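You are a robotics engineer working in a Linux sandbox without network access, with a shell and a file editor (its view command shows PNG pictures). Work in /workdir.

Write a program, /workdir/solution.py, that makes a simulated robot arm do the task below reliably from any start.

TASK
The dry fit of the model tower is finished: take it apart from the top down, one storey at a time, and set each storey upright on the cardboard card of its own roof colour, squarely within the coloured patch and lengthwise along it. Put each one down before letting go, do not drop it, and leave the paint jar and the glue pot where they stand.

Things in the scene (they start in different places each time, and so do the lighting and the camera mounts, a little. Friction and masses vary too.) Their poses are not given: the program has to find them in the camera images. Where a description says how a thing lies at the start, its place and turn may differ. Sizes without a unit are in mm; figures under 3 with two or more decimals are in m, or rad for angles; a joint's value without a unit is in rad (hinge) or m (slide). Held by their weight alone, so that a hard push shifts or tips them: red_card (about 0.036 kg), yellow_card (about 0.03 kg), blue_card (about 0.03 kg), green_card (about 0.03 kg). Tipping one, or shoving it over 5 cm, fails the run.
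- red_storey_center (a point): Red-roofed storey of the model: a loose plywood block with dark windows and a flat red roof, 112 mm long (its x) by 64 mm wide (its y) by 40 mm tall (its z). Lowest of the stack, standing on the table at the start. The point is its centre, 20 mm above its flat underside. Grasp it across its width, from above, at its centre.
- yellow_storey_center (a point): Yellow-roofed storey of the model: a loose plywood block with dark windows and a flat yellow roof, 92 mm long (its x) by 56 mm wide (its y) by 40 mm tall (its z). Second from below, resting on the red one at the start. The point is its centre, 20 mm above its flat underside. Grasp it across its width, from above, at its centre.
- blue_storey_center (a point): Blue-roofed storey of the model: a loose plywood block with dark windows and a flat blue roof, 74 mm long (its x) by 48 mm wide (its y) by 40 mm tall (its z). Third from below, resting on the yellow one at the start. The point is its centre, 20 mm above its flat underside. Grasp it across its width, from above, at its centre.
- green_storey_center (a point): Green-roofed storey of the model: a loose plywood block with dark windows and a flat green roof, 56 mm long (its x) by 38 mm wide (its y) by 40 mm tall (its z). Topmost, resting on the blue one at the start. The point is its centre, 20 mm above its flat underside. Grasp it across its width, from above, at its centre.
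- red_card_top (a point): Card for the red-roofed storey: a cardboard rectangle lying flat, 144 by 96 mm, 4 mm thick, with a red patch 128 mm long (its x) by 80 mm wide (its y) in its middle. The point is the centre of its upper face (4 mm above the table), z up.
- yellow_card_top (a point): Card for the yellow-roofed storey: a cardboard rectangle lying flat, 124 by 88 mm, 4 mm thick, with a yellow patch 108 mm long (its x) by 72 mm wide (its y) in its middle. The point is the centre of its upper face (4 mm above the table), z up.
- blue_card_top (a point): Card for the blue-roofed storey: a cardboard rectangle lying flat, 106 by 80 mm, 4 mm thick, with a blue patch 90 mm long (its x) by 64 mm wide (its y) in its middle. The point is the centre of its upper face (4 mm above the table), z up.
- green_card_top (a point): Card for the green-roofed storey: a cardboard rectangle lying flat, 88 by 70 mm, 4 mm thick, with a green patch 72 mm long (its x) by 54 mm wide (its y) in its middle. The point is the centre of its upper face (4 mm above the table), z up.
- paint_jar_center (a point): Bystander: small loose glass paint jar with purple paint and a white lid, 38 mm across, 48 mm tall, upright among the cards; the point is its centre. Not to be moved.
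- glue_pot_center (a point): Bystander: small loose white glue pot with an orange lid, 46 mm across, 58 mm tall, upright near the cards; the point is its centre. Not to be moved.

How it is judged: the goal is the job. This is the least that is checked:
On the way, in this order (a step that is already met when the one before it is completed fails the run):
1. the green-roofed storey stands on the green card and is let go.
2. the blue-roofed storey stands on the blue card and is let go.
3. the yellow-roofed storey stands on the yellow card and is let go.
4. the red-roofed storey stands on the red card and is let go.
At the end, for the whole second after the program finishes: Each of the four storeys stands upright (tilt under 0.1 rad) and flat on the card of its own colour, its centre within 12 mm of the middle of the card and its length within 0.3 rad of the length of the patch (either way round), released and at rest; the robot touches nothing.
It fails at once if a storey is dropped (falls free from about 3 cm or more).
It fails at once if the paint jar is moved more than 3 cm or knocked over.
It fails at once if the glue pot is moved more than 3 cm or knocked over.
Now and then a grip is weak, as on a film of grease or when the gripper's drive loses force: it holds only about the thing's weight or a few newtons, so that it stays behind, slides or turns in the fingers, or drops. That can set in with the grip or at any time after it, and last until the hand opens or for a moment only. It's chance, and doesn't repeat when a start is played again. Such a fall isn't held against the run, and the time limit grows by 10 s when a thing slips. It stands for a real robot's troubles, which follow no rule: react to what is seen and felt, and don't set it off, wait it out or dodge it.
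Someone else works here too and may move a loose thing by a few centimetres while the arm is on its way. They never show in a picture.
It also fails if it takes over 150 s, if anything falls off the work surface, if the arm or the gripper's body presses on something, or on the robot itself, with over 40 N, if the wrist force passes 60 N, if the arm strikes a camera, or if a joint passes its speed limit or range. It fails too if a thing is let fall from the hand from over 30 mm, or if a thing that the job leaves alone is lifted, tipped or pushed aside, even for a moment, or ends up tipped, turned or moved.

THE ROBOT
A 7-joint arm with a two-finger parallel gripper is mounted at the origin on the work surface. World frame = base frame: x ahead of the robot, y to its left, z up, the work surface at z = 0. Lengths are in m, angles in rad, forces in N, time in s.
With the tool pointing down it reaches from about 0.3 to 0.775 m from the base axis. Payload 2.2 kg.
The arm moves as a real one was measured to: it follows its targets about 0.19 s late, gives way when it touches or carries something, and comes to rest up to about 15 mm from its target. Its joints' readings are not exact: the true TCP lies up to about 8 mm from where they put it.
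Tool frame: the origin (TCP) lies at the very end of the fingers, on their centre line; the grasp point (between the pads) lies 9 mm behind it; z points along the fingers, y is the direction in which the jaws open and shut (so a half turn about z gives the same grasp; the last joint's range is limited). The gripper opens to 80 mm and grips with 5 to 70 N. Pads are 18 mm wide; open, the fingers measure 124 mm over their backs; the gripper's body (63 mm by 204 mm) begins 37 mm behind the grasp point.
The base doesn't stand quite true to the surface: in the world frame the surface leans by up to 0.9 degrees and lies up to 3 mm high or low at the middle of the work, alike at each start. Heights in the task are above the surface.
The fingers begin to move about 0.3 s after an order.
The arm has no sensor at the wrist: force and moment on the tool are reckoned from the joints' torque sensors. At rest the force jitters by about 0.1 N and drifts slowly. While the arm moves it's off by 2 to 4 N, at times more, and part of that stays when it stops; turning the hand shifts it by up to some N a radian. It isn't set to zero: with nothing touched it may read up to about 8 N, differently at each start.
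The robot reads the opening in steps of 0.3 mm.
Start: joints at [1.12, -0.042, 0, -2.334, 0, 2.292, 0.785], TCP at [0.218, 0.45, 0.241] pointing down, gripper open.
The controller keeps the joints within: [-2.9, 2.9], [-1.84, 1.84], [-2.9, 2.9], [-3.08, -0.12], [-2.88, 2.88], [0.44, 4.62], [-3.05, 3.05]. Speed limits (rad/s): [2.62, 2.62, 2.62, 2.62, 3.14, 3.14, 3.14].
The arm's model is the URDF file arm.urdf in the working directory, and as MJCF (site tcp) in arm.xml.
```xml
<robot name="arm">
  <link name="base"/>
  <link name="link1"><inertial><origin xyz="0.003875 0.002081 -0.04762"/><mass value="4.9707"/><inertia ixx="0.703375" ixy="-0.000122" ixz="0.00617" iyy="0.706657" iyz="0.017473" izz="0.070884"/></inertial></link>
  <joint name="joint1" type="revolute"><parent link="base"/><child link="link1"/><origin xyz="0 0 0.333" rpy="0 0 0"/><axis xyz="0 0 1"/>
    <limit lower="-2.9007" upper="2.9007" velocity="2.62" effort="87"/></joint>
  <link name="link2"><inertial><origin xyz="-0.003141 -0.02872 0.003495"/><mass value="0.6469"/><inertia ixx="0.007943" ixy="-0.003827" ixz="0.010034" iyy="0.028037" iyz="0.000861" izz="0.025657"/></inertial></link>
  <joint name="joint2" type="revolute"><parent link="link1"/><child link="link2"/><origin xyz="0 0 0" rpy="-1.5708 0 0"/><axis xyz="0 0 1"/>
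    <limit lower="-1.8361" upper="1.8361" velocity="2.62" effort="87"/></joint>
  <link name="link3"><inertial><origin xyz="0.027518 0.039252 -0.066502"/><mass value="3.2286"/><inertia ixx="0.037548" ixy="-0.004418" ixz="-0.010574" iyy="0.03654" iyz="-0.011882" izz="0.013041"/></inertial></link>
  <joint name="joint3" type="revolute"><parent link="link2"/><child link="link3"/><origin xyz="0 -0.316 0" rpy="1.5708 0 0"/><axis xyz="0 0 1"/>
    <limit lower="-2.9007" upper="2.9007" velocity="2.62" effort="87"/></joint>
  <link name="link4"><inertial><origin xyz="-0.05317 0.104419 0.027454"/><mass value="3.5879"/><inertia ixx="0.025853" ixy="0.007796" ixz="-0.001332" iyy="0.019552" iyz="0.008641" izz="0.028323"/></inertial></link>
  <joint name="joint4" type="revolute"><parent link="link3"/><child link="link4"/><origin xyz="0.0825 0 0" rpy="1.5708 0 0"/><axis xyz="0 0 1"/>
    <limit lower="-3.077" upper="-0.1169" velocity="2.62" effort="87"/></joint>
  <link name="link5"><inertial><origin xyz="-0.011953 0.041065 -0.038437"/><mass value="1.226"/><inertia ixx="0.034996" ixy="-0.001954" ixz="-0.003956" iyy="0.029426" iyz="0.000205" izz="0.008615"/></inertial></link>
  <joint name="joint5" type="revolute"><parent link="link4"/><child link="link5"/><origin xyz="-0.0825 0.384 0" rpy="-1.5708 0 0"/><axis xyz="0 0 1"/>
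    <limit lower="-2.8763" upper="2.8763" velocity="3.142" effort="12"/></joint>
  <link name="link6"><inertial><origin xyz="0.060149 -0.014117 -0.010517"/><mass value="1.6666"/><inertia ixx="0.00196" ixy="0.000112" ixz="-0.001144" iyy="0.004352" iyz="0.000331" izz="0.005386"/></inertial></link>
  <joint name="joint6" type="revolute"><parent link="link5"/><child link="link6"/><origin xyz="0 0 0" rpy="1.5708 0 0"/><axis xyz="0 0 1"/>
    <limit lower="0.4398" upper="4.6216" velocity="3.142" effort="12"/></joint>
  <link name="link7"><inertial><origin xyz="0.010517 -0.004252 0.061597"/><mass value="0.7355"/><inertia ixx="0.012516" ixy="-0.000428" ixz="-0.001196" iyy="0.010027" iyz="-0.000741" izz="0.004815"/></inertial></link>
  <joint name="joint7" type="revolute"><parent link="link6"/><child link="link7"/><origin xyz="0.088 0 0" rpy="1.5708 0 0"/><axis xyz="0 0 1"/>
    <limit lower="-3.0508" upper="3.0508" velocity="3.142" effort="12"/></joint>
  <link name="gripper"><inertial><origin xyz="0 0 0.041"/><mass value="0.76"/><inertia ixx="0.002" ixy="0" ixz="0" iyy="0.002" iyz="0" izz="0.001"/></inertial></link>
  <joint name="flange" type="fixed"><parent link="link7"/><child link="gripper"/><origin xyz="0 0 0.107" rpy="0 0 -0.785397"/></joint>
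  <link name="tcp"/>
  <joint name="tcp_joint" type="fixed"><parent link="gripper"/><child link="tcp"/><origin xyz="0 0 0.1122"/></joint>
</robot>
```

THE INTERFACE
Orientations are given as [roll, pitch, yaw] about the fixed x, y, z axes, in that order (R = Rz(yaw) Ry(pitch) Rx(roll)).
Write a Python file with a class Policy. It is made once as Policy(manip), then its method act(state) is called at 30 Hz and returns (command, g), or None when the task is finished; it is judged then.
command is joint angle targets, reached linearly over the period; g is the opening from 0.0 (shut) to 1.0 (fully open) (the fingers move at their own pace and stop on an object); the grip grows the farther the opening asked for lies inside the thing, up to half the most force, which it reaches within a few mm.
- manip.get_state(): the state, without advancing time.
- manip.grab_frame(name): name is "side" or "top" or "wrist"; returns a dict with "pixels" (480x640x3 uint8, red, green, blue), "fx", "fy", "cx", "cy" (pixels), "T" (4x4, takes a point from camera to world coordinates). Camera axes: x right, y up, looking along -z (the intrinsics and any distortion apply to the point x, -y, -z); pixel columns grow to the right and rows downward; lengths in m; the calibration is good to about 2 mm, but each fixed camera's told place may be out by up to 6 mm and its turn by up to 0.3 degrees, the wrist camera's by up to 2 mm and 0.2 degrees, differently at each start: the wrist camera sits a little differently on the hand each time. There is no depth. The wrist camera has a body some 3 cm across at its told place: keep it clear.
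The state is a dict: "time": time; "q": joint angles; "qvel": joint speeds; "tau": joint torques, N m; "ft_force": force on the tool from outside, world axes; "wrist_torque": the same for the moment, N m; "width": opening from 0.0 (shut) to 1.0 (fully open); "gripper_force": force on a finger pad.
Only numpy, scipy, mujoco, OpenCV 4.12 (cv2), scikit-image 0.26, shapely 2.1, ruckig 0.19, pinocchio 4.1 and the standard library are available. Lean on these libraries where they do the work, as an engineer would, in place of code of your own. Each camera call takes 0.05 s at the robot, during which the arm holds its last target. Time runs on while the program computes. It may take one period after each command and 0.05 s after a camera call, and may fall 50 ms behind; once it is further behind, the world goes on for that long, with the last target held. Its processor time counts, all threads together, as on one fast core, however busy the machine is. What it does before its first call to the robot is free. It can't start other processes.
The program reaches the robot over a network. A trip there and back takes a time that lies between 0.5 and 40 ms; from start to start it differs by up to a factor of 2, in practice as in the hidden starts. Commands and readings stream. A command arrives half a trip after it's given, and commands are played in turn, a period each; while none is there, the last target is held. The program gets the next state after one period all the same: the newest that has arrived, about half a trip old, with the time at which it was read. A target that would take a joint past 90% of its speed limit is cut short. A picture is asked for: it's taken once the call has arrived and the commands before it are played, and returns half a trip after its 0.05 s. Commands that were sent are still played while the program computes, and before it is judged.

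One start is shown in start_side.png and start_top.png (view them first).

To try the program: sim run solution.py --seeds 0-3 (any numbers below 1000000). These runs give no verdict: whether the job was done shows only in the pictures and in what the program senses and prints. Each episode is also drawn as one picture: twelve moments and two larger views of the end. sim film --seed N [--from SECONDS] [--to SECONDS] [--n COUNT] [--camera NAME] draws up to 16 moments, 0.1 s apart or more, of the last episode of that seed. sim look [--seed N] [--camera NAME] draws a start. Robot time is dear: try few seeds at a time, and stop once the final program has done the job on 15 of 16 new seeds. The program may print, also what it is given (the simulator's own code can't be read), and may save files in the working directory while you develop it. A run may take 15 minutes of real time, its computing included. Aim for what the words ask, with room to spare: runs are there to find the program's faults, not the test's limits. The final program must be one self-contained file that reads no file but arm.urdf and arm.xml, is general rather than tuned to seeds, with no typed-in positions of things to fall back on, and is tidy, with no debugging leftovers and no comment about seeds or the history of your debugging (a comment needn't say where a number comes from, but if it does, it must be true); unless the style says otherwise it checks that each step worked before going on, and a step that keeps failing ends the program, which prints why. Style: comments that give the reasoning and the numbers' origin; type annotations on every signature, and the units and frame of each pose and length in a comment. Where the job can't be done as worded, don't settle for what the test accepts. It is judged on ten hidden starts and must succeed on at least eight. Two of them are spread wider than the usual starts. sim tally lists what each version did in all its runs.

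View /workdir/start_side.png

View /workdir/start_top.png

```bash
cd /workdir; ls -la; cat arm.xml; sim --help; sim run --help; sim look --help; sim film --help; nproc; python --version
```

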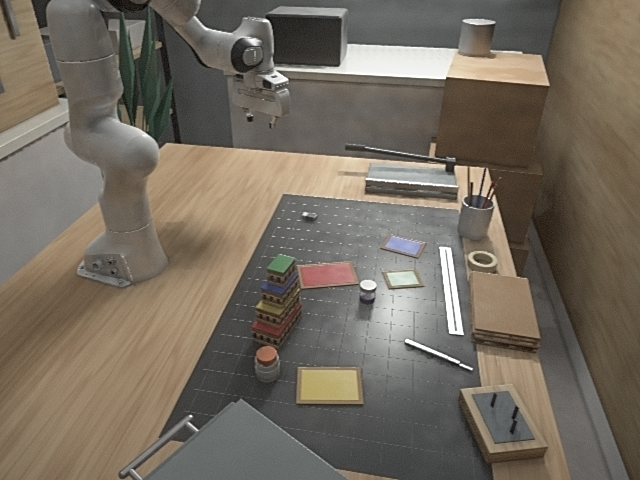

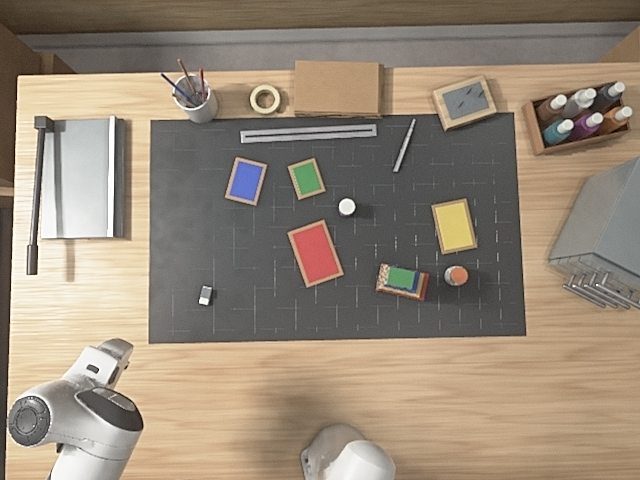

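```text
total 880
drwxr-xr-x  3 agent agent   4096 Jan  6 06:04 .
drwxr-xr-x 23 root  root    4096 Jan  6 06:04 ..
-rw-r--r--  1 agent agent   3568 Jan  1  1970 arm.urdf
-rw-r--r--  1 agent agent   2539 Jan  1  1970 arm.xml
drwxr-xr-x  2 agent agent   4096 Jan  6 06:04 pics
-rw-r--r--  1 agent agent 446717 Jan  1  1970 start_side.png
-rw-r--r--  1 agent agent 429918 Jan  1  1970 start_top.png
<mujoco model="arm">
  <compiler angle="radian" eulerseq="XYZ"/>
  <worldbody>
    <body name="link1" pos="0 0 0.333" euler="0 0 0">
      <joint name="joint1" axis="0 0 1" range="-2.9007 2.9007" armature="0.254"/>
      <inertial pos="0.003875 0.002081 -0.04762" mass="4.9707" fullinertia="0.703375 0.706657 0.070884 -0.000122 0.00617 0.017473"/>
      <body name="link2" pos="0 0 0" euler="-1.5708 0 0">
        <joint name="joint2" axis="0 0 1" range="-1.8361 1.8361" armature="0.169"/>
        <inertial pos="-0.003141 -0.02872 0.003495" mass="0.6469" fullinertia="0.007943 0.028037 0.025657 -0.003827 0.010034 0.000861"/>
        <body name="link3" pos="0 -0.316 0" euler="1.5708 0 0">
          <joint name="joint3" axis="0 0 1" range="-2.9007 2.9007" armature="0.118"/>
          <inertial pos="0.027518 0.039252 -0.066502" mass="3.2286" fullinertia="0.037548 0.03654 0.013041 -0.004418 -0.010574 -0.011882"/>
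          <body name="link4" pos="0.0825 0 0" euler="1.5708 0 0">
            <joint name="joint4" axis="0 0 1" range="-3.077 -0.1169" armature="0.106"/>
            <inertial pos="-0.05317 0.104419 0.027454" mass="3.5879" fullinertia="0.025853 0.019552 0.028323 0.007796 -0.001332 0.008641"/>
            <body name="link5" pos="-0.0825 0.384 0" euler="-1.5708 0 0">
              <joint name="joint5" axis="0 0 1" range="-2.8763 2.8763" armature="0.0643"/>
              <inertial pos="-0.011953 0.041065 -0.038437" mass="1.226" fullinertia="0.034996 0.029426 0.008615 -0.001954 -0.003956 0.000205"/>
              <body name="link6" pos="0 0 0" euler="1.5708 0 0">
                <joint name="joint6" axis="0 0 1" range="0.4398 4.6216" armature="0.0464"/>
                <inertial pos="0.060149 -0.014117 -0.010517" mass="1.6666" fullinertia="0.00196 0.004352 0.005386 0.000112 -0.001144 0.000331"/>
                <body name="link7" pos="0.088 0 0" euler="1.5708 0 0">
                  <joint name="joint7" axis="0 0 1" range="-3.0508 3.0508" armature="0.0324"/>
                  <inertial pos="0.010517 -0.004252 0.061597" mass="0.7355" fullinertia="0.012516 0.010027 0.004815 -0.000428 -0.001196 -0.000741"/>
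                  <body name="gripper" pos="0 0 0.107" euler="0 0 -0.785397">
                    <inertial pos="0 0 0.041" mass="0.76" diaginertia="0.002 0.002 0.001"/>
                    <site name="tcp" pos="0 0 0.1122"/>
                  </body>
                </body>
              </body>
            </body>
          </body>
        </body>
      </body>
    </body>
  </worldbody>
</mujoco>usage: sim [-h] {run,look,film,tally} ...

positional arguments:
  {run,look,film,tally}

options:
  -h, --help            show this help message and exit
usage: sim run [-h] [--seeds SEEDS] [--film] program

positional arguments:
  program

options:
  -h, --help     show this help message and exit
  --seeds SEEDS
  --film
usage: sim look [-h] [--seed SEED] [--camera CAMERA]

options:
  -h, --help       show this help message and exit
  --seed SEED
  --camera CAMERA
usage: sim film [-h] [--seed SEED] [--from START] [--to STOP] [--n N]
                [--camera CAMERA]

options:
  -h, --help       show this help message and exit
  --seed SEED
  --from START
  --to STOP
  --n N
  --camera CAMERA
4
Python 3.13.15
```

```bash
cd /workdir; for s in 1 2 3 4 5 6; do sim look --seed $s --camera top; done; sim look --seed 1 --camera wrist; sim look --seed 1 --camera side; ls pics; sim tally
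```

```text
picture: /workdir/pics/look_1.png
picture: /workdir/pics/look_2.png
picture: /workdir/pics/look_3.png
picture: /workdir/pics/look_4.png
picture: /workdir/pics/look_5.png
picture: /workdir/pics/look_6.png
picture: /workdir/pics/look_7.png
picture: /workdir/pics/look_8.png
look_1.png
look_2.png
look_3.png
look_4.png
look_5.png
look_6.png
look_7.png
look_8.png
no runs yet
```

```bash
cd /workdir; python -c "
import cv2,numpy as np
im=[cv2.imread(f'pics/look_{i}.png') for i in range(1,9)]
print([i.shape for i in im])
cv2.imwrite('m.png',np.vstack([np.hstack(im[i:i+2]) for i in (0,2,4,6)]))"
```

View /workdir/m.png

```text
[(480, 640, 3), (480, 640, 3), (480, 640, 3), (480, 640, 3), (480, 640, 3), (480, 640, 3), (480, 640, 3), (480, 640, 3)]
```

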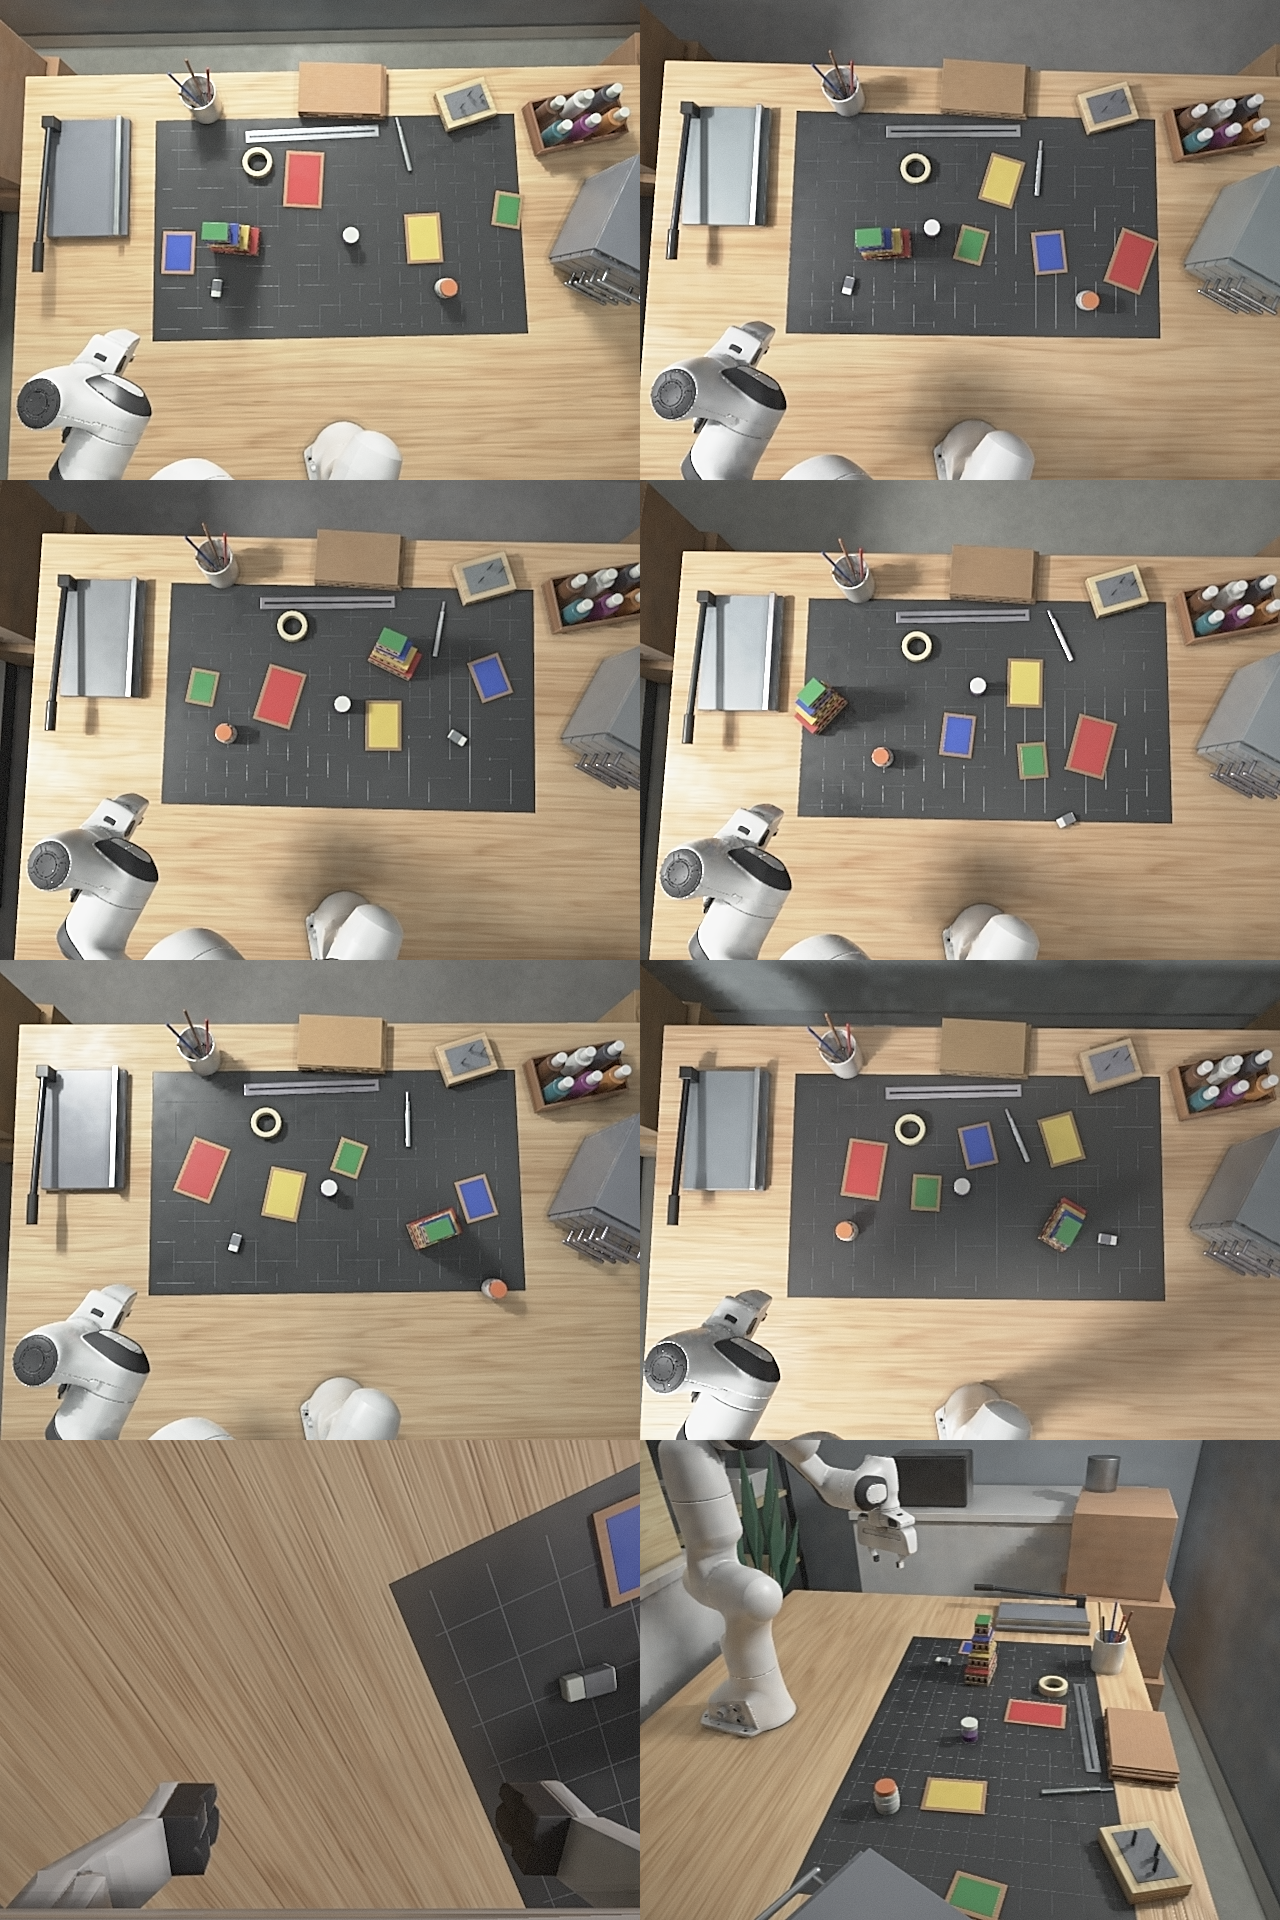

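```bash
mkdir -p /workdir/dev && cd /workdir && cat > dev/explore.py <<'EOF'
import numpy as np, mujoco, cv2, pickle, time
from scipy.spatial.transform import Rotation as Rot
class Policy:
    def __init__(s, manip):
        s.m=mujoco.MjModel.from_xml_path('arm.xml'); s.d=mujoco.MjData(s.m); s.manip=manip
        s.log=[]; s.frames=[]; s.g=1.0; s.gen=s.run()
    def fk(s,q):
        s.d.qpos[:]=q; mujoco.mj_kinematics(s.m,s.d); mujoco.mj_comPos(s.m,s.d)
        return s.d.site_xpos[0].copy(), s.d.site_xmat[0].reshape(3,3).copy()
    def ik(s,p,R,q):
        q=q.copy(); J=np.zeros((6,7))
        for i in range(30):
            pp,RR=s.fk(q); e=np.r_[p-pp,Rot.from_matrix(R@RR.T).as_rotvec()]
            mujoco.mj_jacSite(s.m,s.d,J[:3],J[3:],0)
            A=np.vstack([J,[0,0,.1,0,0,0,0]]); e=np.r_[e,-.1*q[2]]
            dq=np.linalg.solve(A.T@A+1e-5*np.eye(7),A.T@e); q+=dq
            if abs(dq).max()<1e-5: break
        return q
    def down(s,yaw): return Rot.from_euler('xyz',[np.pi,0,yaw]).as_matrix()
    def move(s,p,yaw,T):
        p0,y0=s.p.copy(),s.yaw; n=int(T*30)
        for i in range(1,n+1):
            u=i/n; u=u**3*(10-15*u+6*u*u)
            s.p=p0+(np.array(p)-p0)*u; s.yaw=y0+(yaw-y0)*u
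            s.q=s.ik(s.p,s.down(s.yaw),s.q); yield
    def wait(s,T):
        for i in range(int(T*30)): yield
    def snap(s,n,tag):
        f=s.manip.grab_frame(n); f=dict(f); f['tag']=tag; f['name']=n; f['state']=s.manip.get_state(); s.frames.append(f); return f
    def blobs(s,f,h0,h1,z):
        hsv=cv2.cvtColor(f['pixels'],cv2.COLOR_RGB2HSV)
        m=((hsv[...,0]>=h0)&(hsv[...,0]<=h1)&(hsv[...,1]>90)&(hsv[...,2]>60)).astype(np.uint8)
        n,l,st,c=cv2.connectedComponentsWithStats(m); out=[]
        for i in range(1,n):
            if st[i,4]<120: continue
            v,u=np.nonzero(l==i); T=np.array(f['T'])
            d=np.c_[(u-f['cx'])/f['fx'],-(v-f['cy'])/f['fy'],-np.ones(len(u))]@T[:3,:3].T
            P=T[:3,3]+d*((z-T[2,3])/d[:,2])[:,None]
            r=cv2.minAreaRect((P[:,:2]*1000).astype(np.float32)); out.append(r)
        return out
    def run(s):
        s.q=np.array(s.st['q']); s.p,R=s.fk(s.q); s.yaw=np.arctan2(R[1,0],R[0,0]); print(s.st,s.p,R,s.yaw)
        f=s.snap('top','start'); s.snap('side','start'); w=s.snap('wrist','start')
        for x in s.frames: print({k:v for k,v in x.items() if k not in('pixels','state')})
        Tt=np.eye(4);Tt[:3,:3]=R;Tt[:3,3]=s.p; print(np.linalg.inv(Tt)@w['T'])
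        b=s.blobs(f,45,80,.16); print(b)
        r=min(b,key=lambda r:r[1][0]*r[1][1]); c=np.array(r[0])/1000
        yaw=np.radians(r[2])+(0 if r[1][0]>r[1][1] else np.pi/2); yaw=(yaw+np.pi/2)%np.pi-np.pi/2
        print(c,yaw)
        yield from s.move([s.p[0],s.p[1],.32],s.yaw,1)
        yield from s.move([*c,.32],yaw,2.5); yield from s.wait(1); s.snap('wrist','t32'); s.snap('side','t32'); s.snap('top','t32')
        yield from s.move([*c,.25],yaw,1); yield from s.wait(1); s.snap('wrist','t25')
        yield from s.move([*c,.20],yaw,1); yield from s.wait(1); s.snap('wrist','t20')
        # small steps to see the stiction
        for k in range(3):
            for dd in (0.002,0.004,0.006,0.008,0):
                p=np.array([*c,.20]); p[k]+=dd
                yield from s.move(p,yaw,.2); yield from s.wait(.6)
        yield from s.move([*c,.25],yaw,1)
        yield from s.move([*c,.25],yaw+1.2,1.5); yield from s.wait(1); s.snap('wrist','t25r')
        b=s.blobs(f,105,125,.004); r=max(b,key=lambda r:r[1][0]*r[1][1]); c=np.array(r[0])/1000
        yaw=np.radians(r[2])+(0 if r[1][0]>r[1][1] else np.pi/2); yaw=(yaw+np.pi/2)%np.pi-np.pi/2
        yield from s.move([*c,.25],yaw,2); yield from s.wait(1); s.snap('wrist','c25')
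        yield from s.move([*c,.12],yaw,1.5); yield from s.wait(1); s.snap('wrist','c12')
        s.g=0.5; yield from s.wait(1.5); s.snap('wrist','c12h')
        s.g=0.0; yield from s.wait(1.5); s.snap('wrist','c12c')
        s.g=1.0; yield from s.wait(1.5)
        pickle.dump((s.log,s.frames),open('dev/explore.pkl','wb'))
    def act(s,st):
        s.st=st
        try: next(s.gen)
        except StopIteration: return None
        s.log.append((st,s.q.copy(),s.p.copy(),s.g))
        return s.q.copy(),s.g
EOF
time sim run dev/explore.py --seeds 0
```

```text
seed 0: ran (36.19 s)
  peaks (forces smoothed over 0.04 s; joint_speed as a share of its limit): {'wrist_N': 1.46, 'joint_speed': 0.54}
  printed:
    {'time': 0.0, 'q': array([ 1.11989826e+00, -4.15292705e-02,  1.03593593e-04, -2.33599422e+00,
           -2.60135827e-06,  2.29242151e+00,  7.85403511e-01]), 'qvel': array([-1.12088816e-03,  2.14128484e-04, -7.65937577e-04,  1.01037385e-04,
            7.64752696e-04,  1.89875429e-03,  6.93413402e-05]), 'tau': array([  0.66273485, -28.18266151,   0.68475934,  21.28449442,
             0.59430312,   1.96084719,  -0.06614297]), 'ft_force': array([ 1.75128871,  2.12155807, -3.47422722]), 'wrist_torque': array([ 0.25174358, -0.4319662 , -0.13800956]), 'gripper_force': 0.0, 'width': 1.0000496894409936} [0.21751113 0.44937703 0.24033623] [[ 4.35683991e-01  9.00099253e-01 -8.91263118e-04]
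     [ 9.00097375e-01 -4.35684902e-01 -1.83882627e-03]
     [-2.04343604e-03 -1.07642452e-06 -9.99997912e-01]] 1.1199972736973902
    {'fx': 515.8515626892038, 'fy': 515.8515626892038, 'cx': 320.90489332203566, 'cy': 248.05604244721815, 'T': array([[-0.00738098,  0.99412087, -0.10802412,  0.35329201],
           [-0.99994422, -0.00652137,  0.00830865,  0.04790599],
           [ 0.00755534,  0.10807942,  0.99411355,  1.25386176],
           [ 0.        ,  0.        ,  0.        ,  1.        ]]), 'tag': 'start', 'name': 'top'}
    {'fx': 487.17411434751057, 'fy': 487.17411434751057, 'cx': 316.03350363322846, 'cy': 238.42952521282973, 'T': array([[ 0.98568398, -0.10190292,  0.13432384,  0.63202156],
           [ 0.16789777,  0.52043781, -0.83723045, -0.9122631 ],
           [ 0.01540902,  0.84779731,  0.53009648,  0.7114228 ],
           [ 0.        ,  0.        ,  0.        ,  1.        ]]), 'tag': 'start', 'name': 'side'}
    {'fx': 379.8054328825367, 'fy': 379.8054328825367, 'cx': 318.09096446885303, 'cy': 235.0338584901984, 'T': array([[ 8.99955061e-01,  4.13003803e-01,  1.39673718e-01,
             2.36138491e-01],
           [-4.35982668e-01,  8.52553531e-01,  2.88221426e-01,
             5.16310921e-01],
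           [-4.27760928e-05, -3.20281651e-01,  9.47322364e-01,
             3.32580065e-01],
           [ 0.00000000e+00,  0.00000000e+00,  0.00000000e+00,
             1.00000000e+00]]), 'tag': 'start', 'name': 'wrist'}
    [[-3.30755359e-04  9.47974815e-01  3.18345159e-01  6.81741656e-02]
     [ 9.99999944e-01  3.00057687e-04  1.45465411e-04 -1.23957082e-02]
     [ 4.23756342e-05  3.18345189e-01 -9.47974862e-01 -9.23833275e-02]
     [ 0.00000000e+00  0.00000000e+00  0.00000000e+00  1.00000000e+00]]
    [((490.32354736328125, -202.88418579101562), (27.670604705810547, 43.737491607666016), 26.09453773498535), ((426.9571533203125, -9.866556167602539), (34.047889709472656, 49.71654510498047), 84.40081024169922)]
    [ 0.49032355 -0.20288419] -1.1153607265334986
seed 0 drawn, picture: /workdir/pics/film_1_0.png
1 run

real	0m50.874s
user	0m0.049s
sys	0m0.012s
```

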